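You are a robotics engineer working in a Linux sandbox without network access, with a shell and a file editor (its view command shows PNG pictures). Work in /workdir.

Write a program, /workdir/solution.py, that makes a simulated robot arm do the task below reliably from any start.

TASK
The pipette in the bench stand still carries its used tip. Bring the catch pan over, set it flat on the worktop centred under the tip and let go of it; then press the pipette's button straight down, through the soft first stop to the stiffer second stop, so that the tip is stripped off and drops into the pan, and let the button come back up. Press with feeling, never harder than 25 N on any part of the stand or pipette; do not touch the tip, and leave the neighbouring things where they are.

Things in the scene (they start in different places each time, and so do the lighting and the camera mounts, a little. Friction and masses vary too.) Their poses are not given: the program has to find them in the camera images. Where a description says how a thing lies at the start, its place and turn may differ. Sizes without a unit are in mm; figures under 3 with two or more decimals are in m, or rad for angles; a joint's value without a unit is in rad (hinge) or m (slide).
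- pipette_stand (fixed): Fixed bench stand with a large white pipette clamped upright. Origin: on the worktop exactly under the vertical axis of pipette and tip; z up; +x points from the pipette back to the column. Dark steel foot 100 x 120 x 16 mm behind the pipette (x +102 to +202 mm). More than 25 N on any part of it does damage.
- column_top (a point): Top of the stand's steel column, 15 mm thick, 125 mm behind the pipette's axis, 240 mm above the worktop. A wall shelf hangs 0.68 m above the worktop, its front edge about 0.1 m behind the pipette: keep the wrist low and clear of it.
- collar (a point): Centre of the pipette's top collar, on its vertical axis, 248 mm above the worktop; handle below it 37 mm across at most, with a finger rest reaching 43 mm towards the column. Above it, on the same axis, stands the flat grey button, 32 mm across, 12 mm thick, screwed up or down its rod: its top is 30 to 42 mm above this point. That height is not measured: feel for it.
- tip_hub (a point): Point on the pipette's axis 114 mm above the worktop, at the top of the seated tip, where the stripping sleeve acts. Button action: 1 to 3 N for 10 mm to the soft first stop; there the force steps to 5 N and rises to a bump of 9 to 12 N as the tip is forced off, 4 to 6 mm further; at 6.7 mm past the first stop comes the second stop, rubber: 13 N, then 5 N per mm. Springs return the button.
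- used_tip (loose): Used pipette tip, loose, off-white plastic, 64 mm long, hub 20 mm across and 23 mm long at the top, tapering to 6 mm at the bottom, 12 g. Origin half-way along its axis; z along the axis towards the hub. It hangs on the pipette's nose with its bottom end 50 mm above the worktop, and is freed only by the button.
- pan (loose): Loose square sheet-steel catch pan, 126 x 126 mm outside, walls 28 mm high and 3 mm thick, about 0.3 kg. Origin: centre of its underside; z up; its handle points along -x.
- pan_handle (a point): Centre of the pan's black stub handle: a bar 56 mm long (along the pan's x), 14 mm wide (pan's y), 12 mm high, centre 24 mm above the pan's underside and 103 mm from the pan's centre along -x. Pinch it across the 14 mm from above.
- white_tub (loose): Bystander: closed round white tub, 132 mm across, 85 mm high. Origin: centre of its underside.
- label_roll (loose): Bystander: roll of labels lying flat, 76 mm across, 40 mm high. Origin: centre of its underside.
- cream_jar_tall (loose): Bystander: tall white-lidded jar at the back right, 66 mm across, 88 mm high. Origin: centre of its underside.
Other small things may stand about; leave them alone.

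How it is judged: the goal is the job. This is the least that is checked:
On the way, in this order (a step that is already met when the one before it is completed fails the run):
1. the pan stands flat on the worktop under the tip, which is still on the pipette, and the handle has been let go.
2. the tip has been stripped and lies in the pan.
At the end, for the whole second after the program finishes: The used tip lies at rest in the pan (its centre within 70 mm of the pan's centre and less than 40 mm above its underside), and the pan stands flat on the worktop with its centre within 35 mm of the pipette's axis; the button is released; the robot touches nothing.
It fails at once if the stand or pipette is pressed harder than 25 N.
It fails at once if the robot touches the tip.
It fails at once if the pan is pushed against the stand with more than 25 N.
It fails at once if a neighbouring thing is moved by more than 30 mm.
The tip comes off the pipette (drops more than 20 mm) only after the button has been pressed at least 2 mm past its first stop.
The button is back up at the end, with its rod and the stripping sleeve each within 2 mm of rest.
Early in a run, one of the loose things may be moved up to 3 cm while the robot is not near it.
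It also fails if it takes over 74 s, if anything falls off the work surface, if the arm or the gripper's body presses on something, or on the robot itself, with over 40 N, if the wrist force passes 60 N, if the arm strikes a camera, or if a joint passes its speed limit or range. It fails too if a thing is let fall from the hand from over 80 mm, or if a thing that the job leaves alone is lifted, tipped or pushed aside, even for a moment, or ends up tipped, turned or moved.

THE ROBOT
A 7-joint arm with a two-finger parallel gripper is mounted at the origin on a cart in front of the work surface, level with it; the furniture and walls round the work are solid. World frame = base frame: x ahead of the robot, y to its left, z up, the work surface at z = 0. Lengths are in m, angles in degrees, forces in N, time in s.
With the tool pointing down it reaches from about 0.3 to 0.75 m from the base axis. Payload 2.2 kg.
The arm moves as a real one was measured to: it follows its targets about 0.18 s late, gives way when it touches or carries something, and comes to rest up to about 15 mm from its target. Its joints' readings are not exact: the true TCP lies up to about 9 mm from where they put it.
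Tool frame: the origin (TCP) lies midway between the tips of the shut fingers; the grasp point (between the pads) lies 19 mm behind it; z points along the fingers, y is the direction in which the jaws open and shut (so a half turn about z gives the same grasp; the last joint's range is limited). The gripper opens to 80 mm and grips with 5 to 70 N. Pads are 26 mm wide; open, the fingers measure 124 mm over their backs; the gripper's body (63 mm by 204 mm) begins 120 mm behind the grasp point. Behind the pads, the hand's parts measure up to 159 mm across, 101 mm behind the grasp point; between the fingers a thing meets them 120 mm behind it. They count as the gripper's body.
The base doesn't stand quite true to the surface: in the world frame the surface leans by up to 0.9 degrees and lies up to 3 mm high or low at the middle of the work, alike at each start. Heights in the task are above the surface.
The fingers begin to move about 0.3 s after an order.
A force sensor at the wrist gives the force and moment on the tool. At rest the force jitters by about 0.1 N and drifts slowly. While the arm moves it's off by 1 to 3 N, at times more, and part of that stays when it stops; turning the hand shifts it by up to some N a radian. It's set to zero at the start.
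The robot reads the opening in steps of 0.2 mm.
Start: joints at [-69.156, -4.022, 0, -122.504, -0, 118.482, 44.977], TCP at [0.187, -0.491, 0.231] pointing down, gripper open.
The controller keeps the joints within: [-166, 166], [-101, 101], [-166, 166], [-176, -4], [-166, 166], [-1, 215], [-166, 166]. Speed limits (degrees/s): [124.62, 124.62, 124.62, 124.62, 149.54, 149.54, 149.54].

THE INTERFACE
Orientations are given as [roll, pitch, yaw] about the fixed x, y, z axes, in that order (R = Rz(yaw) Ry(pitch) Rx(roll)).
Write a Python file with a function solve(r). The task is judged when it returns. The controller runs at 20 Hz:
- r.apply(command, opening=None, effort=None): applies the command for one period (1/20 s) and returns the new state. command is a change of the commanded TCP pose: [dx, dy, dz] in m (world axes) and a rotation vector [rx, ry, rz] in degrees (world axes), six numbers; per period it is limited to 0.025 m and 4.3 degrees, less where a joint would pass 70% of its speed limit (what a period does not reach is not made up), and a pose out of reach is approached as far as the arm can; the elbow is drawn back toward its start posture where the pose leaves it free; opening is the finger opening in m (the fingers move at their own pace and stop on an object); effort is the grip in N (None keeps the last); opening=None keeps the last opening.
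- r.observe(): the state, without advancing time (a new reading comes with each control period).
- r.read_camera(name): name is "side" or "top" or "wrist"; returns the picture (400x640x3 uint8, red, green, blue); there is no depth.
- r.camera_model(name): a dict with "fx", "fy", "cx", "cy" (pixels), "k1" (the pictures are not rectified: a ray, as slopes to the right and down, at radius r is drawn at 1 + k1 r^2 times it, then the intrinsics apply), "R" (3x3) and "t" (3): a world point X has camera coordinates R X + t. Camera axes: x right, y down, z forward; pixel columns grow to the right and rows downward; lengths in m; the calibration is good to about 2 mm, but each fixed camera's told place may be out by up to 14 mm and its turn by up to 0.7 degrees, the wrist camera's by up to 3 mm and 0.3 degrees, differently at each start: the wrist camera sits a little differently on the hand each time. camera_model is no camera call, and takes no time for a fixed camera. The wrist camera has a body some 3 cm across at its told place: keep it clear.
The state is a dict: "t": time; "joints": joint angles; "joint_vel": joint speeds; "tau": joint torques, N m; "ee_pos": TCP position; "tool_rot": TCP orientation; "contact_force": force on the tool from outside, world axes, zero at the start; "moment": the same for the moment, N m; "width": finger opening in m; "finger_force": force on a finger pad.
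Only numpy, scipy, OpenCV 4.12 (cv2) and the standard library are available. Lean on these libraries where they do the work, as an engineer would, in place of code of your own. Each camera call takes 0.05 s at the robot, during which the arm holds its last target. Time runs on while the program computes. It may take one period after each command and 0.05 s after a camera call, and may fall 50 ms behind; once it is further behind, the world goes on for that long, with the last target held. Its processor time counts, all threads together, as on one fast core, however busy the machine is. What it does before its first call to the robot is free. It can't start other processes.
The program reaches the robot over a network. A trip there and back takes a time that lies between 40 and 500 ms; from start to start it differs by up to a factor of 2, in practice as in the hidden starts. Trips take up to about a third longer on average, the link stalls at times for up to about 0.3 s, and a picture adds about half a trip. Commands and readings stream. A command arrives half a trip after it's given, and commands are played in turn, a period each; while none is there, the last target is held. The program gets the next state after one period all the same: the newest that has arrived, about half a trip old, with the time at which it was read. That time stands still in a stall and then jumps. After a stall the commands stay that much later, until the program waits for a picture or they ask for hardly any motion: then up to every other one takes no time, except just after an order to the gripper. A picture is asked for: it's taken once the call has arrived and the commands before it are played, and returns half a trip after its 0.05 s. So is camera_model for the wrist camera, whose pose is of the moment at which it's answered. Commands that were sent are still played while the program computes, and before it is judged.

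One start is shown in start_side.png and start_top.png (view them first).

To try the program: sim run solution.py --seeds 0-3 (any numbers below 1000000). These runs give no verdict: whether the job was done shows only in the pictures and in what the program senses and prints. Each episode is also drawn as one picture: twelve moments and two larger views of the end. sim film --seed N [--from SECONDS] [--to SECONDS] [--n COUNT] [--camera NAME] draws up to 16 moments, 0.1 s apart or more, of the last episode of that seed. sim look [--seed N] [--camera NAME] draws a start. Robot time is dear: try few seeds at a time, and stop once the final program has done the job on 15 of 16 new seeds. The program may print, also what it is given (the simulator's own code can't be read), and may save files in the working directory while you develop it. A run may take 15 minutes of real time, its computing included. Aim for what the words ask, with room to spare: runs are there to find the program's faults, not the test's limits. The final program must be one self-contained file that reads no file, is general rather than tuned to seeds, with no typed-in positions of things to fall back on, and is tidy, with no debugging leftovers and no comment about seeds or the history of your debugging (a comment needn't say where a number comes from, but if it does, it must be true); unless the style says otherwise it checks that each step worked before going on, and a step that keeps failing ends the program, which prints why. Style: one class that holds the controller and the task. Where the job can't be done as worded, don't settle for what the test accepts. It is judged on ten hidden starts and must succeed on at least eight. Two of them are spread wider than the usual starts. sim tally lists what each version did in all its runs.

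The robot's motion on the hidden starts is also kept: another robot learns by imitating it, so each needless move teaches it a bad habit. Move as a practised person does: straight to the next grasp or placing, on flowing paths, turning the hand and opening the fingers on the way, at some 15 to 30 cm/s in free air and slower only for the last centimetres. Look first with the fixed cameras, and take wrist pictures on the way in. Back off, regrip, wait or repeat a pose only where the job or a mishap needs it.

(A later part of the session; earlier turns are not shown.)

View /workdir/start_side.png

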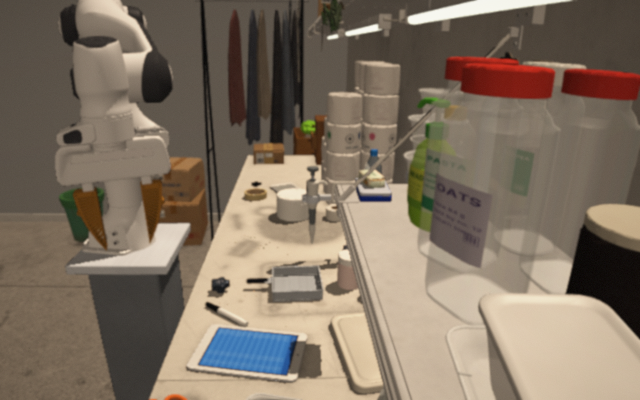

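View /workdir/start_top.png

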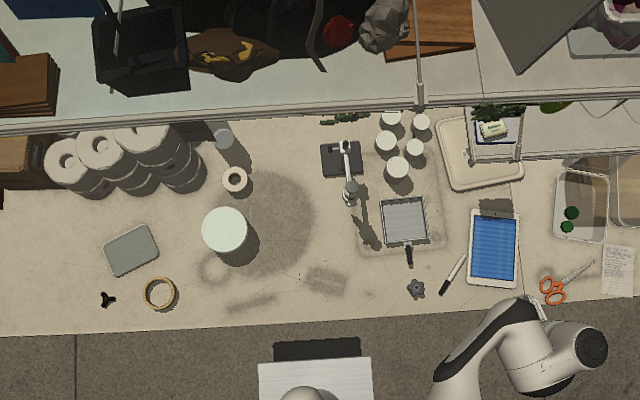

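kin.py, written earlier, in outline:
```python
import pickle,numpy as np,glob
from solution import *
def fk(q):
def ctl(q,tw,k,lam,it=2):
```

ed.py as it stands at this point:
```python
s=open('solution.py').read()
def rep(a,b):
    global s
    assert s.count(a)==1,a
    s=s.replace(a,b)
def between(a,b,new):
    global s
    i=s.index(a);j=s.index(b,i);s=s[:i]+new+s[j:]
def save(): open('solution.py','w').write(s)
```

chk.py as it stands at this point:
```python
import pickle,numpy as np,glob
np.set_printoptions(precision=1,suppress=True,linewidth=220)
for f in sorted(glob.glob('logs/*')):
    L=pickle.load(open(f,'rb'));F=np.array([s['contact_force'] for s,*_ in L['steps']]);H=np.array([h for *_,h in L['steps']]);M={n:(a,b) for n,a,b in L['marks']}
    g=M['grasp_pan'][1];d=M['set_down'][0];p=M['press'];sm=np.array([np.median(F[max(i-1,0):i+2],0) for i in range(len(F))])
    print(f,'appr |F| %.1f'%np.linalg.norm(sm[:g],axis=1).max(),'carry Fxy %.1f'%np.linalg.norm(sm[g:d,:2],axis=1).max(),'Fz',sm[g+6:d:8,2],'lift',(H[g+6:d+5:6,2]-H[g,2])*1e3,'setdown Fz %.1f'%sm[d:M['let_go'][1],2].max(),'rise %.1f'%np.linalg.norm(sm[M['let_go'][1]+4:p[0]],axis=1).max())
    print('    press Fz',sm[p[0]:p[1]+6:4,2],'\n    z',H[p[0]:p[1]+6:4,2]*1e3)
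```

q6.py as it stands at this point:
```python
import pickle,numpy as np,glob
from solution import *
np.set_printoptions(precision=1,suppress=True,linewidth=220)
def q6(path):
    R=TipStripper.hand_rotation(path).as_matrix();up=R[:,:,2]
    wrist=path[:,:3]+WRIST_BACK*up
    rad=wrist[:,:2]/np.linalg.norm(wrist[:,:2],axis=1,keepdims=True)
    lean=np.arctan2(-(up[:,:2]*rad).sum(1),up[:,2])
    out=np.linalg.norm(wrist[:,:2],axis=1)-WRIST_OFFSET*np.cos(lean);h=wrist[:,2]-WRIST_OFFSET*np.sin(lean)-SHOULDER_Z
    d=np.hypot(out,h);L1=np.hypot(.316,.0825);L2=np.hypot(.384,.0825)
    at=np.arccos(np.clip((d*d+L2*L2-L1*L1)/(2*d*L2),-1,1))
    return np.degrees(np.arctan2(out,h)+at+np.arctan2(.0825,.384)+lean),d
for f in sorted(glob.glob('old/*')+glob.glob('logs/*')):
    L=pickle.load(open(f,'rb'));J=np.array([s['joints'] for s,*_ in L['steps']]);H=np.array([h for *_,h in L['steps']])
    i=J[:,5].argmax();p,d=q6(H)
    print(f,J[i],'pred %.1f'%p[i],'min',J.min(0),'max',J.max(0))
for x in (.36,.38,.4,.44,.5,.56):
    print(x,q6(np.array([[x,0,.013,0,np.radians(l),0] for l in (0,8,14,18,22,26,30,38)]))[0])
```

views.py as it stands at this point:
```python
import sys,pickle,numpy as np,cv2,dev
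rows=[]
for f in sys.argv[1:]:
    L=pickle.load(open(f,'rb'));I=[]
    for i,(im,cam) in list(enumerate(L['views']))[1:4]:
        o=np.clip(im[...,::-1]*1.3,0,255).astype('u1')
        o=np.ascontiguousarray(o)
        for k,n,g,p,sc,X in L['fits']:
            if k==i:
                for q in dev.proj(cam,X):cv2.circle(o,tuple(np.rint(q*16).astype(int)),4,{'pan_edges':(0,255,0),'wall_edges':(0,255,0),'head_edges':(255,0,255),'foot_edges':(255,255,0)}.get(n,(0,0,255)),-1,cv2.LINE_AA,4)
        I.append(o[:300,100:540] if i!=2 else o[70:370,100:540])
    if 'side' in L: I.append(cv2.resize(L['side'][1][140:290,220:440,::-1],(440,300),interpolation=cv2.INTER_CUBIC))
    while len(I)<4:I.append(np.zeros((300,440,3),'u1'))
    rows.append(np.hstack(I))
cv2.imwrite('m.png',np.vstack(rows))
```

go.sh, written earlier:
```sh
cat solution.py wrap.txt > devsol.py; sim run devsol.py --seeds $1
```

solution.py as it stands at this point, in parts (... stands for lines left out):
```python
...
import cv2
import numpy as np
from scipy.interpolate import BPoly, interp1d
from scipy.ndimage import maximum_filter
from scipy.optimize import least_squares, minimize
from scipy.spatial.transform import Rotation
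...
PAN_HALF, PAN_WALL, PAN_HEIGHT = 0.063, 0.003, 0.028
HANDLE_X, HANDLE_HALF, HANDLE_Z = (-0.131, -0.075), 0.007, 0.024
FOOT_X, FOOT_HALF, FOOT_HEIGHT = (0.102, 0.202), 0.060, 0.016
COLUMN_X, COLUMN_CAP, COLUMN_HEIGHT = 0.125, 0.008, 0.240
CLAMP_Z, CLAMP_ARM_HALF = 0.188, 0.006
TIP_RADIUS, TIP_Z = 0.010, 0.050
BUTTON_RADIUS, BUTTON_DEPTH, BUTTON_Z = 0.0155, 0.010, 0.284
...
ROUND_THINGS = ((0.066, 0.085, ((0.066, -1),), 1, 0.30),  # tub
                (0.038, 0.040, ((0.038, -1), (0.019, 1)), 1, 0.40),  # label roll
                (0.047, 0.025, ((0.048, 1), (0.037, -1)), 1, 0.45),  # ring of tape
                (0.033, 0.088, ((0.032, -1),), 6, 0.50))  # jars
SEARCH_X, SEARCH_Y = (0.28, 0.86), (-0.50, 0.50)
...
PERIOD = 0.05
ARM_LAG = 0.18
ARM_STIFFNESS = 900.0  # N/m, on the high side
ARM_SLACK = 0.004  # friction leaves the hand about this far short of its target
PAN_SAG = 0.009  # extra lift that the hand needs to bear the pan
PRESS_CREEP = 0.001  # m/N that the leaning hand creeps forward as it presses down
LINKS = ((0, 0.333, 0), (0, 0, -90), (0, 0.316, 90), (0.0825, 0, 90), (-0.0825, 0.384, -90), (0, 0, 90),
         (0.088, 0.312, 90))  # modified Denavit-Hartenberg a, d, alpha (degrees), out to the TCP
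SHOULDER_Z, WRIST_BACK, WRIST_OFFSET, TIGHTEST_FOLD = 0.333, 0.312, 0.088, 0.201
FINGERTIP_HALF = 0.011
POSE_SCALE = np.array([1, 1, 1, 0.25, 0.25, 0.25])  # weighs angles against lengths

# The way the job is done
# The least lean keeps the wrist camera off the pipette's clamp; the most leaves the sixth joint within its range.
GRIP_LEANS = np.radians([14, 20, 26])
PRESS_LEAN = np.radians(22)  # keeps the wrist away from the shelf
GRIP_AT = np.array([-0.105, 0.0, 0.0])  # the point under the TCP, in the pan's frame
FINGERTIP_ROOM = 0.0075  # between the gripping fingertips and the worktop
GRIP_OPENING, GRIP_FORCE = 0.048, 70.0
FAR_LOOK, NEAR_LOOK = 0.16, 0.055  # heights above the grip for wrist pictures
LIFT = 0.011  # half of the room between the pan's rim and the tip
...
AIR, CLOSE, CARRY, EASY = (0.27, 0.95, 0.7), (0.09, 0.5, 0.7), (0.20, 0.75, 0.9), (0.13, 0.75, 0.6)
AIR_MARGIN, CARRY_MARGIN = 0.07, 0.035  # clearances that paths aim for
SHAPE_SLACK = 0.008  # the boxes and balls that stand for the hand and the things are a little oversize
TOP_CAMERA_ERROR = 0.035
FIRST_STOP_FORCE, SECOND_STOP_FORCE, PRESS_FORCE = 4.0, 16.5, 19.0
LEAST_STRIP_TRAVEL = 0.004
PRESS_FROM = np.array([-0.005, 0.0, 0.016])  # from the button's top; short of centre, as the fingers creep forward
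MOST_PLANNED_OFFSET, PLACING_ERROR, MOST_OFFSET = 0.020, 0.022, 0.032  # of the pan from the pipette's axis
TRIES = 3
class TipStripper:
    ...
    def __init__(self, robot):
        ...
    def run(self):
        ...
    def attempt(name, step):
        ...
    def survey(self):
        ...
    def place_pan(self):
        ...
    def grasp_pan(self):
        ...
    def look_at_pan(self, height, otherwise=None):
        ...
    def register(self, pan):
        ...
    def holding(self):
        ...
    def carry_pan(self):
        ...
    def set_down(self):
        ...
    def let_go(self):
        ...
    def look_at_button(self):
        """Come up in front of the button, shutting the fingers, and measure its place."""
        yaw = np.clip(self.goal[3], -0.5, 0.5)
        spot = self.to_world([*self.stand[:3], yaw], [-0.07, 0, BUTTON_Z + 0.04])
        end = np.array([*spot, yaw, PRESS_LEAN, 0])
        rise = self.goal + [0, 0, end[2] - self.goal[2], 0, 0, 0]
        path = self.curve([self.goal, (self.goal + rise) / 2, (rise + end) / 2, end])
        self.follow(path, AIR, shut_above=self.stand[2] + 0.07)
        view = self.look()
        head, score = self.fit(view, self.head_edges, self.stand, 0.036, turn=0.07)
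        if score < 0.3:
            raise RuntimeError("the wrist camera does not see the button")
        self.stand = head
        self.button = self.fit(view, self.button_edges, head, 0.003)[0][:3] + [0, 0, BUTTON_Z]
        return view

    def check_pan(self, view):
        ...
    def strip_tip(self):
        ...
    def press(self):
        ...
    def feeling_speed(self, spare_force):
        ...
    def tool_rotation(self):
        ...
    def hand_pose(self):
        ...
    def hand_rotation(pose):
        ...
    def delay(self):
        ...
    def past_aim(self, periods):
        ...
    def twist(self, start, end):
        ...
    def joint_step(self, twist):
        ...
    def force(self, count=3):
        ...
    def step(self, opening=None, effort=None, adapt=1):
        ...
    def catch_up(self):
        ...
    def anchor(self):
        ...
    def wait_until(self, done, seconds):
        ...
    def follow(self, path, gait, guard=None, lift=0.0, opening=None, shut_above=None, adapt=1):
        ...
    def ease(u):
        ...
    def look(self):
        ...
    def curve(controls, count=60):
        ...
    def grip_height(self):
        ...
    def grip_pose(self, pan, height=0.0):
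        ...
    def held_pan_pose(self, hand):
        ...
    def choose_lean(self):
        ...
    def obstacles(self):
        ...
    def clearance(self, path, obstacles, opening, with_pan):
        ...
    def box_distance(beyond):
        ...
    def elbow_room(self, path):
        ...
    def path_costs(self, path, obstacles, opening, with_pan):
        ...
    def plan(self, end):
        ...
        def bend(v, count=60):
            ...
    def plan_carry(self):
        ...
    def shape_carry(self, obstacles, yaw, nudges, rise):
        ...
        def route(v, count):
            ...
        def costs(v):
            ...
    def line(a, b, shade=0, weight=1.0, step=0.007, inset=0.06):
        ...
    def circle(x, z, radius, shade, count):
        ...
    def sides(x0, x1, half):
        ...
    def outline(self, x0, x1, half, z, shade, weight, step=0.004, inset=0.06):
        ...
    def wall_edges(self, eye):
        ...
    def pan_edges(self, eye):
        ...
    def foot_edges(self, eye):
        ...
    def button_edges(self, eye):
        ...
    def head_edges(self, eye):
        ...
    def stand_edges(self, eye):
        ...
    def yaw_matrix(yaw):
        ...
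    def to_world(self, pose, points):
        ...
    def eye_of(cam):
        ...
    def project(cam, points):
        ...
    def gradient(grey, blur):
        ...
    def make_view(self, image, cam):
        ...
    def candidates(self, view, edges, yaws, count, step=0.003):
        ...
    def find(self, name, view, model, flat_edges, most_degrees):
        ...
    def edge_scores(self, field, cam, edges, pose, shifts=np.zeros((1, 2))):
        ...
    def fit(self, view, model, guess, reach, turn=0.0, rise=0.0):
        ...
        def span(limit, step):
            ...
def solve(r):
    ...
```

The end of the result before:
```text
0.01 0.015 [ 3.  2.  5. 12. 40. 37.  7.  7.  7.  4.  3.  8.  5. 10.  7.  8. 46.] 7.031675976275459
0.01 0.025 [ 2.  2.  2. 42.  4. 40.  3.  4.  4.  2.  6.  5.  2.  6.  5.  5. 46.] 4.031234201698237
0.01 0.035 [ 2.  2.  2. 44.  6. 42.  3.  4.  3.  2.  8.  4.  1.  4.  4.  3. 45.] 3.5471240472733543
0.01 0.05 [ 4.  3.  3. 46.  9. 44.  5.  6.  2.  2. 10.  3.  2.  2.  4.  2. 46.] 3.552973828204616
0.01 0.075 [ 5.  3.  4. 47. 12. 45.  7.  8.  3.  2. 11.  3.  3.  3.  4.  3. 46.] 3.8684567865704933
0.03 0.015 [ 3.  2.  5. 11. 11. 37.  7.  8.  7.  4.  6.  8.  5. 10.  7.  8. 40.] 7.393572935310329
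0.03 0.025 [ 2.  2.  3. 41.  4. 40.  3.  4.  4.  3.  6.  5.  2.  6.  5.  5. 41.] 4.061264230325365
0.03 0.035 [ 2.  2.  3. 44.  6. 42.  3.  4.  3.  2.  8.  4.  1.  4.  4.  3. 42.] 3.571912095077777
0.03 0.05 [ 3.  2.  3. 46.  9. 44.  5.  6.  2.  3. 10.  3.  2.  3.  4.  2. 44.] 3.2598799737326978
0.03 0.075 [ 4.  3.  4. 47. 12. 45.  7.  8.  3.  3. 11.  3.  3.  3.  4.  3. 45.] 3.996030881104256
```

```bash
cd /workdir && nproc && cat > k3.py <<'E'
from kin import *
import sys,multiprocessing as mp,os
import solution
cv2.setNumThreads(1)
T=pickle.load(open('tops.pkl','rb'));P=pickle.load(open('probe0.pkl','rb'))
p0,F0,_=fk(Q0);TF=F0.T@Rotation.from_euler('xyz',P['s']['tool_rot'],degrees=True).as_matrix()
class R:
    def __init__(s,k,g):s.k=k;s.g=g;s.Q=[Q0]*5;s.t=0
    def camera_model(s,n):return T[s.k][1] if n=='top' else P[n][1]
    def read_camera(s,n):s.Q+=[s.Q[-1]]*4;return T[s.k][0]
    def observe(s):
        q=s.Q[-5];p,F,_=fk(q)
        return dict(t=s.t,joints=np.degrees(q),ee_pos=p,tool_rot=Rotation.from_matrix(F@TF).as_euler('xyz',degrees=True),contact_force=np.zeros(3),width=.011,finger_force=70)
    def apply(s,c,opening=None,effort=None):
        s.t+=.05;s.Q.append(ctl(s.Q[-1],np.r_[c[:3],np.radians(c[3:])],s.g,.02));return s.observe()
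if not os.path.exists('surv.pkl'):
    S={}
    for k in T:
        j=TipStripper(R(k,0))
        try:j.survey();S[k]=(j.pan,j.stand,j.things)
        except RuntimeError:pass
    pickle.dump(S,open('surv.pkl','wb'))
S=pickle.load(open('surv.pkl','rb'))
class J(TipStripper):
    def make_view(s,*a):return None
    def fit(s,v,m,g,*a,**k):return np.array(g),.7
    def set_down(s):
        for _ in range(25):s.goal[2]-=LIFT/25;s.step()
        s.mark=len(s.r.Q);s.err=np.linalg.norm((s.hand_pose()-s.goal)[:3]);return True
    def let_go(s):
        for _ in range(10):s.step(adapt=0)
    def press(s):
        for _ in range(60):s.goal[2]-=.0005;s.step()
        s.err2=np.linalg.norm((s.hand_pose()-s.goal)[:3])
solution.ARM_SLACK=1e-6;solution.PAN_SAG=0
def one(a):
    k,g=a;r=R(k,g);j=J(r);j.pan,j.stand,j.things=S[k];rg=np.random.default_rng(k*1000+int(g*1000));j.pan=j.pan+np.r_[rg.normal(0,.008,2),0,0]
    try:
        f=j.place_pan() or j.strip_tip()
    except RuntimeError as e:f=str(e)
    Q=np.degrees(r.Q)
    return k,g,f,r.t,np.degrees(j.lean),np.abs(Q).max(0),Q[min(getattr(j,'mark',0),len(Q)-1)],getattr(j,'err',0),getattr(j,'err2',0),np.abs(np.diff(Q,axis=0)).sum()
if __name__=='__main__':
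    for a in sys.argv[1:]:exec(a,solution.__dict__)
    with mp.Pool() as p:O=p.map(one,[(k,g) for k in S for g in (.03,.045)],4)
    for o in O:
        if o[2] or o[5][4]>95 or o[5][5]>200 or o[5][0]>150 or o[7]>.006:print(*o[:3],'t %.1f lean %.0f'%o[3:5],o[5],o[6],'%.0f %.0f'%(o[7]*1e3,o[8]*1e3))
    print('t',np.percentile([o[3] for o in O],[50,90,100]),'swivel',np.mean([o[5][2]>95 for o in O]),'travel',np.percentile([o[9] for o in O],[50,90]))
    pickle.dump(O,open('O.pkl','wb'))
E
time OPENBLAS_NUM_THREADS=1 python3 k3.py
```

```text
4
132 0.045 None t 19.7 lean 26 [ 69.  57.  26. 171. 166. 215. 126.] [  26.    8.    2. -170.   44.  204.   41.] 2 140
135 0.03 there is no clear way for the pan to the pipette t 5.6 lean 14 [ 69.  34.  48. 161.  45. 157. 130.] [ -69.   -4.    0. -123.    0.  118.   45.] 0 0
135 0.045 there is no clear way for the pan to the pipette t 5.5 lean 14 [ 69.  37.  45. 163.  42. 160. 130.] [ -69.   -4.    0. -123.    0.  118.   45.] 0 0
154 0.03 there is no room for the hand at the pan's handle t 4.3 lean 14 [ 69.  34.  28. 142.  15. 146.  45.] [ -69.   -4.    0. -123.    0.  118.   45.] 0 0
154 0.045 there is no room for the hand at the pan's handle t 4.3 lean 14 [ 69.  67.  33. 161.  27. 146.  45.] [ -69.   -4.    0. -123.    0.  118.   45.] 0 0
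181 0.03 the fingers missed the handle t 8.5 lean 26 [ 69.  62.  70. 167.  29. 188.  54.] [ -69.   -4.    0. -123.    0.  118.   45.] 0 0
181 0.045 there is no room for the hand at the pan's handle t 4.0 lean 26 [ 69.  63.  27. 167.  26. 166.  45.] [ -69.   -4.    0. -123.    0.  118.   45.] 0 0
195 0.03 the pan stands 62 mm off the pipette's axis t 13.6 lean 26 [134.  44. 118. 172. 130. 215. 148.] [-130.  -30.  104. -163.  -71.  215.   87.] 50 0
195 0.045 None t 19.2 lean 20 [ 69.  44.  31. 171. 109. 185. 140.] [ -21.    4.    5. -155. -109.  185.  140.] 4 2
215 0.03 there is no room for the hand at the pan's handle t 2.5 lean 14 [ 69.  15.  17. 135.   4. 147.  47.] [ -69.   -4.    0. -123.    0.  118.   45.] 0 0
237 0.03 there is no room for the hand at the pan's handle t 2.8 lean 14 [ 69.  29.  23. 150.  11. 148.  47.] [ -69.   -4.    0. -123.    0.  118.   45.] 0 0
237 0.045 there is no room for the hand at the pan's handle t 2.8 lean 14 [ 69.  30.  20. 152.  11. 148.  45.] [ -69.   -4.    0. -123.    0.  118.   45.] 0 0
247 0.03 there is no clear way for the pan to the pipette t 4.7 lean 14 [ 69.  17.  10. 151.  33. 167.  45.] [ -69.   -4.    0. -123.    0.  118.   45.] 0 0
247 0.045 there is no clear way for the pan to the pipette t 4.7 lean 14 [ 69.  15.   8. 149.  33. 166.  45.] [ -69.   -4.    0. -123.    0.  118.   45.] 0 0
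251 0.03 None t 22.2 lean 26 [ 77.  54.  61. 168. 166. 215. 139.] [  57.   10.  -40. -167.    9.  199.   58.] 2 130
251 0.045 None t 21.1 lean 26 [ 69.  54.  37. 167. 166. 215. 135.] [  38.    9.  -17. -167.   21.  201.   47.] 2 129
t [16. 18. 22.] swivel 0.0058823529411764705 travel [ 814. 1040.]

real	2m40.702s
user	5m34.839s
sys	0m2.032s
```

```bash
cd /workdir && cp solution.py v_lean26.py && sed -i 's/for k in S for g in (.03,.045)\]/for k in list(S)[::int(os.environ.get("ST",1))] for g in (.035,)]/' k3.py && for l in 20 26; do echo lean $l; ST=5 OPENBLAS_NUM_THREADS=1 python3 k3.py "GRIP_LEANS=np.radians([$l])"; done
python3 - <<'E'
from ed import *
rep("yaw = np.clip(self.goal[3], -0.5, 0.5)","yaw = np.arctan2(self.stand[1], self.stand[0])")
rep("""        path = self.curve([self.goal, (self.goal + rise) / 2, (rise + end) / 2, end])
""","""        controls = np.array([self.goal, 0.7 * self.goal + 0.3 * rise, (self.goal + rise) / 2, (rise + end) / 2, end])
        controls[2:, 3] = yaw
        path = self.curve(controls)
""")
save()
E
for l in 14 20 26; do echo new lean $l; ST=5 OPENBLAS_NUM_THREADS=1 python3 k3.py "GRIP_LEANS=np.radians([$l])"; done
```

```text
lean 20
31 0.035 None t 19.5 lean 20 [ 69.  45.  27. 172.  96. 187.  45.] [  14.    3.   -3. -158.   96.  186.  -33.] 6 2
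181 0.035 there is no room for the hand at the pan's handle t 3.9 lean 20 [ 69.  58.  31. 163.  25. 156.  45.] [ -69.   -4.    0. -123.    0.  118.   45.] 0 0
206 0.035 the fingers missed the handle t 8.1 lean 20 [ 70.  44.  89. 172.  23. 188.  57.] [ -69.   -4.    0. -123.    0.  118.   45.] 0 0
t [17. 19. 20.] swivel 0.21568627450980393 travel [1118. 1290.]
lean 26
0 0.035 None t 18.5 lean 26 [ 69.  39.  21. 168. 140. 185.  95.] [   4.    7.   -1. -148.  140.  180.  -95.] 2 2
5 0.035 None t 18.7 lean 26 [ 69.  17.  22. 160. 166. 215. 165.] [  20.   15.  -11. -134.  152.  186.  -95.] 2 176
21 0.035 None t 16.8 lean 26 [ 69.  31.  19. 167. 120. 179.  80.] [   5.   10.    2. -145.  120.  178.  -80.] 2 2
26 0.035 None t 18.1 lean 26 [104.  46. 106. 172.  64. 204. 123.] [-104.  -28.  101. -164.  -49.  203.  118.] 2 2
31 0.035 None t 19.7 lean 26 [ 69.  37.  38. 173. 166. 215. 127.] [  26.    7.   -8. -170.   43.  203.   42.] 2 141
36 0.035 None t 19.4 lean 26 [118.  49. 126. 172.  77. 210. 123.] [-118.  -27.  103. -166.  -48.  209.  107.] 2 2
51 0.035 None t 19.0 lean 26 [106.  43. 125. 172.  77. 205. 133.] [-102.  -29.  105. -157.  -59.  203.  125.] 2 2
56 0.035 None t 16.3 lean 26 [ 69.  36.  14. 165. 112. 175.  81.] [  -1.    6.    2. -152.  112.  173.  -81.] 2 2
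71 0.035 None t 15.7 lean 26 [ 69.  32.  13. 162. 112. 175.  78.] [  -8.    8.    1. -149.  112.  175.  -78.] 2 2
81 0.035 None t 20.0 lean 26 [ 69.  57.  41. 166. 166. 215. 120.] [  23.   12.    9. -159.   93.  207.   25.] 2 133
96 0.035 None t 17.2 lean 26 [ 69.  39.  45. 174.  52. 205.  77.] [  -2.    8.   -6. -167.  -16.  202.   50.] 2 2
101 0.035 None t 18.2 lean 26 [ 85.  27.  79. 156. 166. 215. 166.] [  15.    9.   -7. -144.  166.  182. -119.] 2 116
106 0.035 None t 16.9 lean 26 [ 69.  28.  20. 165. 123. 181.  81.] [  -5.   10.   -2. -146.  112.  176.  -74.] 2 2
121 0.035 None t 17.1 lean 26 [ 69.  33.  66. 162.  99. 170. 164.] [ -11.    8.    3. -149.  -99.  170.  164.] 2 2
126 0.035 None t 16.4 lean 26 [ 69.  50.  20. 172. 106. 173.  86.] [  -6.   -4.    4. -164.   91.  162.  -86.] 2 2
141 0.035 None t 18.9 lean 26 [ 69.  54.  32. 170. 128. 186.  84.] [   0.   -4.   -2. -164.   80.  159.  -84.] 2 2
156 0.035 None t 17.4 lean 26 [ 69.  31.  15. 162. 119. 180.  80.] [  13.   10.    3. -146.  119.  178.  -80.] 2 2
166 0.035 None t 16.1 lean 26 [ 69.  40.  16. 168. 123. 177.  87.] [  -5.    5.    1. -153.  123.  175.  -87.] 2 2
181 0.035 None t 20.5 lean 26 [ 69.  63.  28. 169. 166. 215. 124.] [  31.    8.    3. -168.   46.  204.   39.] 2 140
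206 0.035 None t 18.6 lean 26 [ 69.  48.  30. 172. 166. 215. 115.] [  35.   12.   -0. -161.   90.  205.   27.] 2 133
221 0.035 None t 19.5 lean 26 [129.  68. 113. 172. 127. 215. 166.] [-116.  -34.  105. -157.  -63.  215.  114.] 2 360
231 0.035 None t 19.2 lean 26 [ 69.  44.  42. 173. 166. 215. 166.] [  30.   14.  -16. -139.  139.  183.  -82.] 2 230
236 0.035 None t 17.3 lean 26 [ 69.  46.  15. 171. 125. 183.  84.] [  -7.   -3.   -0. -163.   99.  166.  -84.] 2 2
251 0.035 None t 20.0 lean 26 [ 69.  55.  31. 167. 166. 215. 139.] [  22.    9.   -1. -166.   26.  202.   41.] 2 139
t [18. 20. 21.] swivel 0.5098039215686274 travel [1208. 1373.]
new lean 14
181 0.035 there is no room for the hand at the pan's handle t 3.9 lean 14 [ 69.  56.  33. 160.  23. 147.  45.] [ -69.   -4.    0. -123.    0.  118.   45.] 0 0
t [17. 18. 19.] swivel 0.0 travel [ 888. 1121.]
new lean 20
31 0.035 None t 19.5 lean 20 [ 69.  44.  26. 172.  96. 187.  45.] [  14.    3.   -3. -158.   96.  186.  -33.] 6 2
181 0.035 there is no room for the hand at the pan's handle t 3.9 lean 20 [ 69.  58.  31. 163.  25. 156.  45.] [ -69.   -4.    0. -123.    0.  118.   45.] 0 0
206 0.035 the fingers missed the handle t 8.1 lean 20 [ 70.  44.  89. 172.  23. 188.  57.] [ -69.   -4.    0. -123.    0.  118.   45.] 0 0
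t [18. 19. 20.] swivel 0.21568627450980393 travel [1116. 1332.]
new lean 26
0 0.035 None t 18.6 lean 26 [ 69.  41.  25. 168. 140. 185.  95.] [   4.    7.   -1. -148.  140.  180.  -95.] 2 2
5 0.035 None t 19.0 lean 26 [ 69.  17.  22. 160. 166. 215. 166.] [  20.   15.  -11. -134.  152.  186.  -95.] 2 235
21 0.035 None t 16.9 lean 26 [ 69.  32.  21. 167. 120. 179.  80.] [   5.   10.    2. -145.  120.  178.  -80.] 2 2
26 0.035 None t 18.2 lean 26 [104.  46. 106. 172.  66. 204. 123.] [-104.  -28.  101. -164.  -49.  203.  118.] 2 2
31 0.035 None t 19.8 lean 26 [ 69.  37.  52. 173. 166. 215. 138.] [  26.    7.   -8. -170.   43.  203.   42.] 2 139
36 0.035 None t 19.6 lean 26 [118.  49. 126. 172.  80. 210. 124.] [-118.  -27.  103. -166.  -48.  209.  107.] 2 2
51 0.035 None t 19.2 lean 26 [106.  43. 125. 172.  78. 205. 133.] [-102.  -29.  105. -157.  -59.  203.  125.] 2 2
56 0.035 None t 16.5 lean 26 [ 69.  40.  23. 166. 112. 175.  81.] [  -1.    6.    2. -152.  112.  173.  -81.] 2 2
71 0.035 None t 15.8 lean 26 [ 69.  35.  21. 164. 112. 176.  78.] [  -8.    8.    1. -149.  112.  175.  -78.] 2 2
81 0.035 None t 20.4 lean 26 [ 69.  57.  41. 166. 166. 215. 134.] [  23.   12.    9. -159.   93.  207.   25.] 2 117
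96 0.035 None t 17.1 lean 26 [ 69.  38.  45. 174.  47. 205.  74.] [  -2.    8.   -6. -167.  -16.  202.   50.] 2 2
101 0.035 None t 18.4 lean 26 [ 89.  29.  81. 156. 166. 215. 166.] [  15.    9.   -7. -144.  166.  182. -119.] 2 116
106 0.035 None t 17.0 lean 26 [ 69.  30.  20. 165. 123. 181.  81.] [  -5.   10.   -2. -146.  112.  176.  -74.] 2 2
121 0.035 None t 17.4 lean 26 [ 69.  33.  66. 162.  99. 172. 164.] [ -11.    8.    3. -149.  -99.  170.  164.] 2 2
126 0.035 None t 16.8 lean 26 [ 69.  59.  27. 175. 106. 173.  86.] [  -6.   -4.    4. -164.   91.  162.  -86.] 2 2
141 0.035 None t 19.3 lean 26 [ 69.  60.  32. 174. 128. 186.  84.] [   0.   -4.   -2. -164.   80.  159.  -84.] 2 2
156 0.035 None t 17.5 lean 26 [ 69.  33.  21. 163. 119. 180.  80.] [  13.   10.    3. -146.  119.  178.  -80.] 2 2
166 0.035 None t 16.2 lean 26 [ 69.  43.  23. 169. 123. 178.  87.] [  -5.    5.    1. -153.  123.  175.  -87.] 2 2
181 0.035 None t 20.5 lean 26 [ 69.  63.  45. 169. 166. 215. 143.] [  31.    8.    3. -168.   46.  204.   39.] 2 139
206 0.035 None t 18.9 lean 26 [ 69.  48.  43. 172. 166. 215. 134.] [  35.   12.   -0. -161.   90.  205.   27.] 2 118
221 0.035 None t 19.4 lean 26 [129.  68. 113. 172. 128. 215. 166.] [-116.  -34.  105. -157.  -63.  215.  114.] 2 362
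231 0.035 None t 19.3 lean 26 [ 69.  44.  43. 173. 166. 215. 166.] [  30.   14.  -16. -139.  139.  183.  -82.] 2 269
236 0.035 None t 17.6 lean 26 [ 69.  55.  25. 174. 125. 183.  84.] [  -7.   -3.   -0. -163.   99.  166.  -84.] 2 2
251 0.035 None t 20.5 lean 26 [ 69.  55.  31. 167. 166. 215. 164.] [  22.    9.   -1. -166.   26.  202.   41.] 2 139
t [18. 20. 21.] swivel 0.5098039215686274 travel [1268. 1456.]
```

```bash
cd /workdir && cp v_lean26.py solution.py && python3 - <<'E'
from ed import *
rep("""# The least lean keeps the wrist camera off the pipette's clamp; the most leaves the sixth joint within its range.
GRIP_LEANS = np.radians([14, 20, 26])""","""# The least lean keeps the wrist camera off the pipette's clamp; beyond the most, the wrist may flip over.
GRIP_LEANS = np.radians([14, 17, 20])""")
save()
E
mv logs/* old/; bash go.sh 195,114,215 && python3 chk.py; python3 q6.py | grep logs
```

```text
seed 195: ran (24.45 s, 0.85 s of it while the program computed)
  peaks (forces smoothed over 0.04 s; joint_speed as a share of its limit): {'wrist_N': 17.59, 'joint_speed': 0.65}
  printed:
    lag 5
      fit 1 pan_edges [ 555.9 -130.2    3.9  -21.2] d [10.3 17.8  3.9  1.3] 0.74
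      fit 2 wall_edges [ 550.6 -133.     0.   -22.8] d [ 5.  15.   0.  -1.6] 0.68
      fit 3 pan_edges [ 559.6 -126.3    2.6  -20.9] d [ 3.7  3.9 -1.3  0.2] 0.73
      fit 4 wall_edges [ 547.  -141.7    0.   -23.1] d [-3.6 -8.7  0.  -2.2] 0.7
      grasp_pan t 9.4 None [462.9 -89.1  14.4 -21.4  19.9   0.2] w 11.2 [-0.1  0.4  0.3]
      set_down t 12.7 True [408.1   5.6  13.    0.7  20.9  -0.1] w 11.2 [-0.9  0.5 -0.2]
      let_go t 13.2 None [412.5   4.7  13.4   0.3  21.4  -0. ] w 24.5 [-0.3  0.5 -0.2]
      fit 5 head_edges [508.3  -4.4   2.6   9.6] d [ -5.6 -11.8   0.   -1.1] 0.49
      fit 5 foot_edges [506.5 -11.2   2.6  11. ] d [-1.8 -6.8  0.   1.4] 0.68
      fit 5 wall_edges [515.4  -6.5  -3.2  -0.5] d [-0.3 -4.8 -5.7 -0.8] 0.51
      press t 21.1 None [517.7  -3.3 274.3   1.1  24.4  -0.3] w 0.4 [-3.6  0.7 16.9]
    logs/225420780.pkl
seed 114: ran (22.8 s, 1.95 s of it while the program computed)
  peaks (forces smoothed over 0.04 s; joint_speed as a share of its limit): {'wrist_N': 17.08, 'joint_speed': 0.34}
  printed:
    lag 5
      fit 1 pan_edges [ 601.  -308.4    2.9  -25.3] d [24.3 16.8  2.9  2.6] 0.52
      fit 2 wall_edges [ 574.5 -327.3    0.   -27. ] d [-2.2 -2.1  0.  -1.7] 0.67
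      grasp_pan t 5.4 None [ 505.7 -265.4   11.6  -25.2   13.9   -0.1] w 11.0 [-0.3  0.6 -0.1]
      set_down t 12.2 True [497.   22.6   9.8 -27.4  13.8  -0.1] w 11.0 [-0.8  0.9  1.3]
      let_go t 12.7 None [498.7  21.6   8.5 -27.2  14.3  -0.3] w 21.1 [-0.2  0.6  0.2]
      fit 3 head_edges [578.7 -55.6   2.9 -24.1] d [ -4.2 -10.3   0.    2.2] 0.56
      fit 3 foot_edges [581.9 -64.    2.9 -23.3] d [ 3.3 -8.4  0.   0.8] 0.66
      fit 3 wall_edges [591.4 -35.3   4.1 -27.3] d [-3.9 -0.6  1.1 -0.2] 0.49
      press t 19.6 None [588.8 -54.  270.7 -25.6  24.2   0.6] w 0.4 [-3.1  1.1 16.5]
    logs/225419750.pkl
seed 215: ran (24.42 s, 2.12 s of it while the program computed)
  peaks (forces smoothed over 0.04 s; joint_speed as a share of its limit): {'wrist_N': 17.36, 'joint_speed': 0.45}
  printed:
    lag 4
      fit 1 pan_edges [ 597.6 -318.3    5.6  -24.5] d [ -4.7 -21.2   5.6   2.2] 0.71
      fit 2 wall_edges [ 586.4 -312.8    0.   -25.4] d [-15.9 -15.6   0.   -0.8] 0.59
      fit 3 pan_edges [ 598.4 -313.6    9.2  -23.7] d [0.8 4.7 3.6 0.9] 0.6
      fit 4 wall_edges [ 585.7 -312.4    0.   -25.5] d [-0.6  0.3  0.  -1.8] 0.65
      grasp_pan t 6.9 None [ 502.8 -272.1   22.2  -24.    14.    -0. ] w 11.0 [-0.4 -0.2 -0.2]
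      set_down t 13.4 True [481.8 -19.7  20.5 -15.4  14.3   0.1] w 11.0 [-1.4 -0.   1.3]
      let_go t 13.9 None [483.8 -19.9  19.3 -15.2  14.6   0. ] w 22.8 [-0.6 -0.4 -0.1]
      fit 5 head_edges [581.3 -55.7   9.2  13.5] d [-4.3 -3.2  0.   0.4] 0.39
      fit 5 foot_edges [579.8 -62.7   9.2  15. ] d [-1.5 -7.1  0.   1.5] 0.65
      fit 5 wall_edges [583.2 -56.9   5.4 -15.2] d [-0.3 -2.3 -3.8  0. ] 0.45
      press t 21.1 None [590.6 -55.8 268.3 -13.5  24.7   0.1] w 0.4 [-3.7 -0.  16.2]
    logs/225421381.pkl
seed 114 drawn, picture: /workdir/pics/film_26_114.png
seed 195 drawn, picture: /workdir/pics/film_26_195.png
seed 215 drawn, picture: /workdir/pics/film_26_215.png
3 run
logs/225419750.pkl appr |F| 1.7 carry Fxy 1.7 Fz [-2.8 -2.9 -3.  -3.3 -2.2 -2.3 -1.8 -3.2 -3.3 -2.9 -2.6] lift [  2.4  13.   28.2  69.8 105.7 124.5 124.1 106.1  84.1  48.5  30.3  23.6  20.3  15.8  11.2] setdown Fz 3.2 rise 4.6
    press Fz [-0.7 -0.1 -0.2 -0.2 -0.1  1.3  1.9  2.1  4.5  5.1  8.5  9.  11.9 12.2 14.8 15.8 15.9 16.7 16.2] 
    z [304.3 302.4 301.6 297.7 293.  289.3 286.6 283.1 279.9 278.5 276.6 275.3 272.1 272.2 271.3 270.9 270.9 270.7 270.7]
logs/225420780.pkl appr |F| 2.0 carry Fxy 1.3 Fz [-2.2 -2.6 -2.9 -4. ] lift [2.1 6.3 3.3 4.5 6.8 8.3 8.1] setdown Fz 1.0 rise 1.7
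    press Fz [-0.9 -0.2  0.2 -0.1  1.4  1.8  2.4  4.6  5.2  8.3 10.4 11.2 12.7 14.7 16.2 16.2 17.1 16.7] 
    z [304.7 302.1 301.8 297.7 293.2 290.6 287.1 283.5 282.3 280.4 279.5 275.9 275.7 275.  274.4 274.4 274.2 274.2]
logs/225421381.pkl appr |F| 1.8 carry Fxy 1.5 Fz [-3.3 -4.  -3.1 -2.9 -2.8 -2.8 -3.1 -4.3 -3.5 -3.3] lift [  2.3  13.9  37.3  83.7 119.7 141.4 140.2 117.7  84.9  40.9  19.5  17.1  14.9  12.7] setdown Fz 2.8 rise 1.7
    press Fz [-1.  -0.1 -0.4 -0.5 -0.4 -0.6 -0.5  1.2  1.7  2.2  4.9  5.8  9.5  9.3 12.1 13.8 14.6 15.5 16.2 16.7] 
    z [308.7 308.5 307.4 303.4 298.7 293.7 289.  286.4 283.3 279.6 277.3 275.2 273.9 271.2 269.8 269.1 268.8 268.6 268.4 268.2]
logs/225419750.pkl [ -33.    18.     4.6 -137.4   -3.9  169.2   45. ] pred 169.2 min [ -69.2  -32.9    0.  -173.   -42.1  118.5   39.4] max [  -4.    18.    42.2 -122.5    5.5  169.2  112.4]
logs/225420780.pkl [ -25.9   -1.    11.9 -164.8  -61.2  185.9   93.1] pred 187.4 min [ -69.2  -46.2  -23.4 -170.2 -123.8  118.5   40.6] max [  21.9    8.5   34.6 -122.5   12.5  185.9  154.6]
logs/225421381.pkl [ -36.4   -6.4   38.1 -165.2   -1.6  174.    60.1] pred 174.1 min [ -69.2  -33.5   -0.  -174.   -32.7  118.4   25.5] max [  -6.8   16.4   39.2 -122.5   18.8  174.    85.5]
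```

```bash
cd /workdir && sim tally | tail -5; python3 views.py $(ls logs/*)
```

View /workdir/m.png

View /workdir/pics/film_26_114.png

```text
version 6, devsol.py: 6 runs, on seeds 2,16,41,59,64-65; peak wrist force 18 N, highest fall 28 mm, largest shift of a thing to be left alone 0 mm
version 7, devsol.py: 3 runs, on seeds 181,188,209; peak wrist force 18 N, highest fall 33 mm, largest shift of a thing to be left alone 139 mm
version 8, devsol.py: 3 runs, on seeds 181,195,251; peak wrist force 19 N, highest fall 21 mm, largest shift of a thing to be left alone 0 mm
version 9, devsol.py: 3 runs, on seeds 114,195,215; peak wrist force 18 N, highest fall 32 mm, largest shift of a thing to be left alone 0 mm
The program as it stands hasn't run.
```

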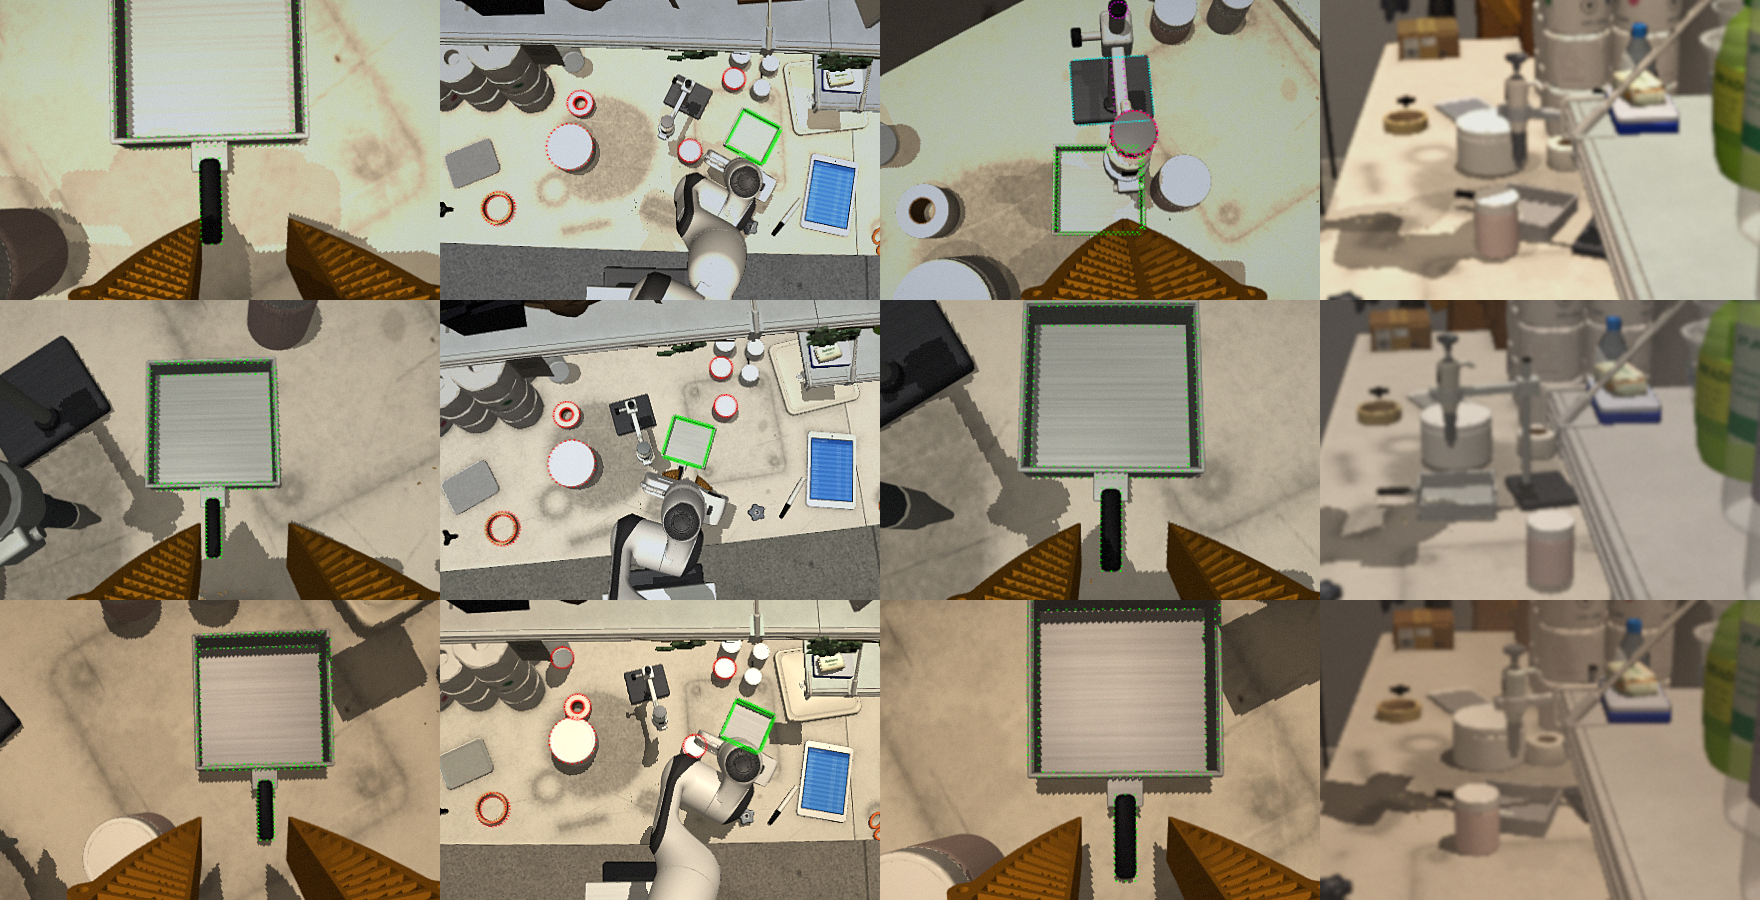

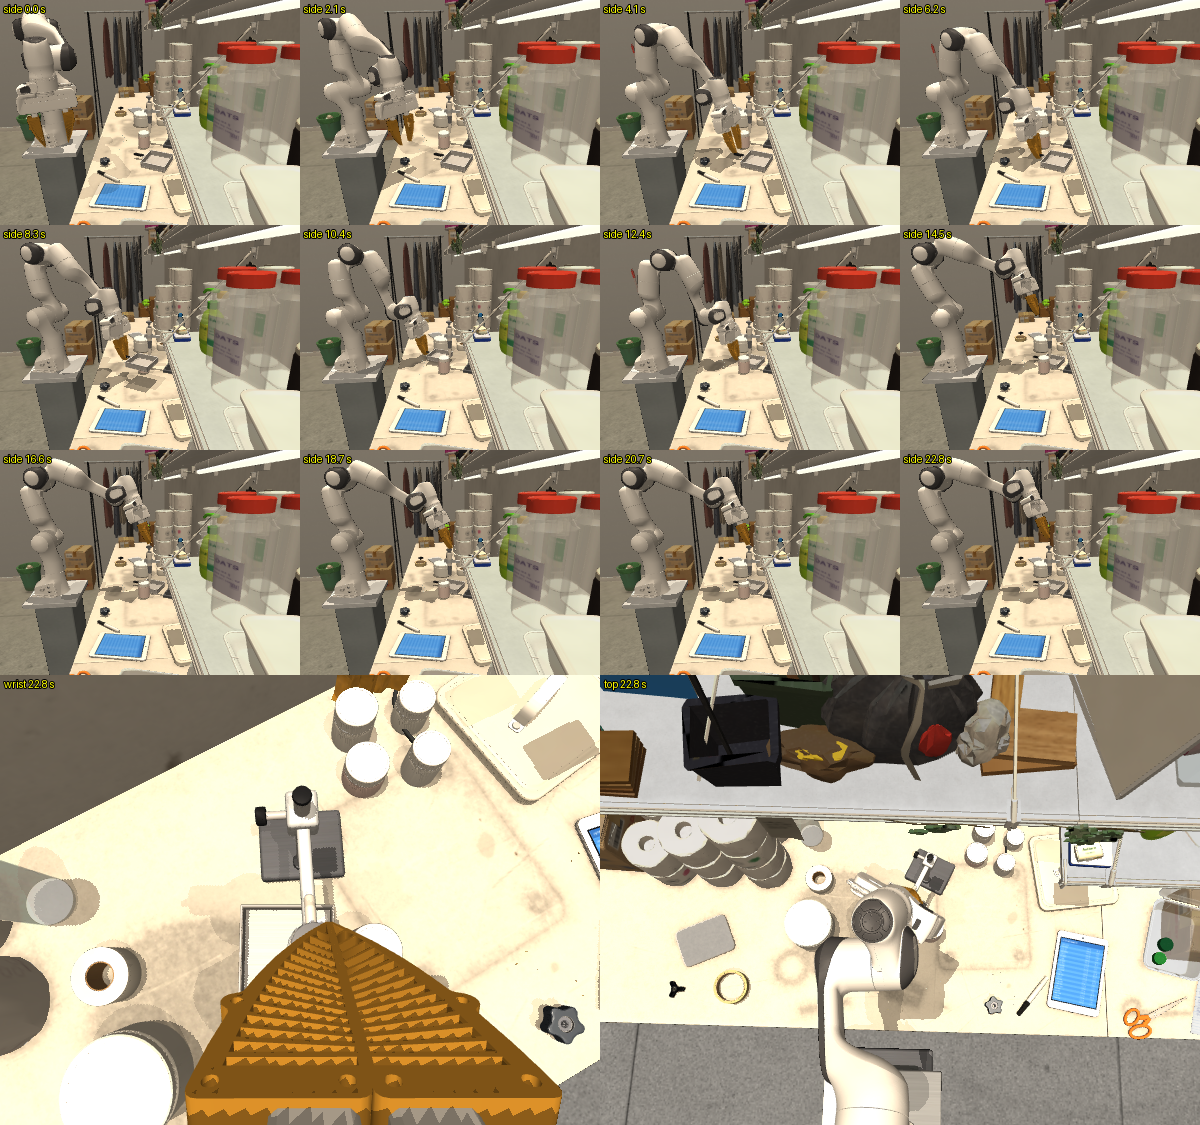

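View /workdir/pics/film_20_209.png

```bash
cd /workdir && python3 views.py old/224832922.pkl old/224835589.pkl; python3 -c "
import pickle,numpy as np
np.set_printoptions(precision=3,suppress=True)
for f in ('old/224832922.pkl','old/224835589.pkl'):
  L=pickle.load(open(f,'rb'));print(f)
  for i,n,g,p,sc,_ in L['fits']:
    if n=='<lambda>' and (sc>.28 or i):print(i,g,p,round(sc,2))
"; sim film --seed 209 --from 0 --to 11 --n 12 --camera top
```

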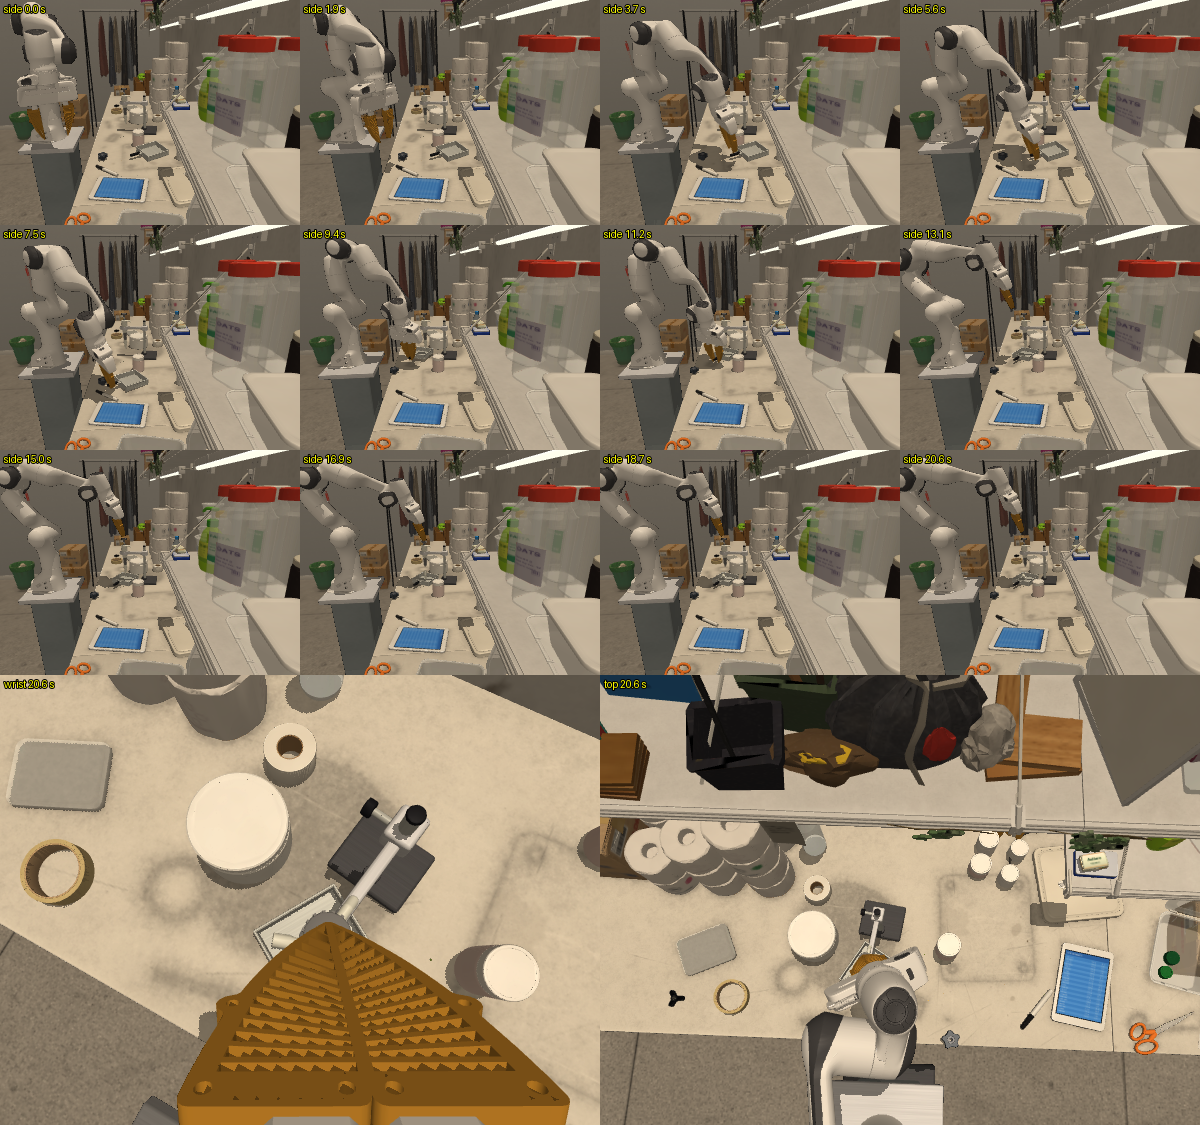

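```text
old/224832922.pkl
0 [0.532 0.193 0.    0.   ] [0.532 0.194 0.    0.   ] 0.7
0 [0.673 0.196 0.    0.   ] [0.672 0.196 0.    0.   ] 0.75
0 [0.361 0.403 0.    0.   ] [0.36  0.403 0.    0.   ] 0.77
0 [0.358 0.388 0.    0.   ] [0.358 0.389 0.    0.   ] 0.76
0 [ 0.517 -0.176  0.     0.   ] [ 0.517 -0.177  0.     0.   ] 0.76
0 [ 0.748 -0.263  0.     0.   ] [ 0.748 -0.262  0.     0.   ] 0.58
0 [0.661 0.187 0.    0.   ] [0.656 0.185 0.    0.   ] 0.44
0 [0.784 0.205 0.    0.   ] [0.784 0.204 0.    0.   ] 0.49
0 [ 0.67  -0.455  0.     0.   ] [ 0.67  -0.456  0.     0.   ] 0.39
2 [0.532 0.194 0.    0.   ] [0.533 0.194 0.    0.   ] 0.7
2 [0.672 0.196 0.    0.   ] [0.672 0.196 0.    0.   ] 0.74
2 [0.36  0.403 0.    0.   ] [0.36  0.403 0.    0.   ] 0.77
2 [ 0.517 -0.177  0.     0.   ] [ 0.517 -0.177  0.     0.   ] 0.76
2 [ 0.748 -0.262  0.     0.   ] [ 0.748 -0.262  0.     0.   ] 0.58
old/224835589.pkl
0 [ 0.493 -0.272  0.     0.   ] [ 0.491 -0.272  0.     0.   ] 0.63
0 [0.562 0.058 0.    0.   ] [0.561 0.06  0.    0.   ] 0.83
0 [0.358 0.409 0.    0.   ] [0.358 0.409 0.    0.   ] 0.73
0 [0.355 0.394 0.    0.   ] [0.355 0.395 0.    0.   ] 0.79
0 [0.553 0.058 0.    0.   ] [0.552 0.057 0.    0.   ] 0.57
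0 [ 0.643 -0.275  0.     0.   ] [ 0.643 -0.276  0.     0.   ] 0.7
0 [ 0.739 -0.257  0.     0.   ] [ 0.739 -0.257  0.     0.   ] 0.59
0 [0.409 0.238 0.    0.   ] [0.408 0.24  0.    0.   ] 0.41
0 [ 0.55  -0.113  0.     0.   ] [ 0.548 -0.114  0.     0.   ] 0.34
2 [ 0.491 -0.272  0.     0.   ] [ 0.491 -0.272  0.     0.   ] 0.63
2 [0.561 0.06  0.    0.   ] [0.561 0.06  0.    0.   ] 0.83
2 [0.358 0.409 0.    0.   ] [0.358 0.409 0.    0.   ] 0.73
2 [ 0.643 -0.276  0.     0.   ] [ 0.643 -0.275  0.     0.   ] 0.7
2 [ 0.739 -0.257  0.     0.   ] [ 0.739 -0.257  0.     0.   ] 0.59
picture: /workdir/pics/part_3_209.png
```

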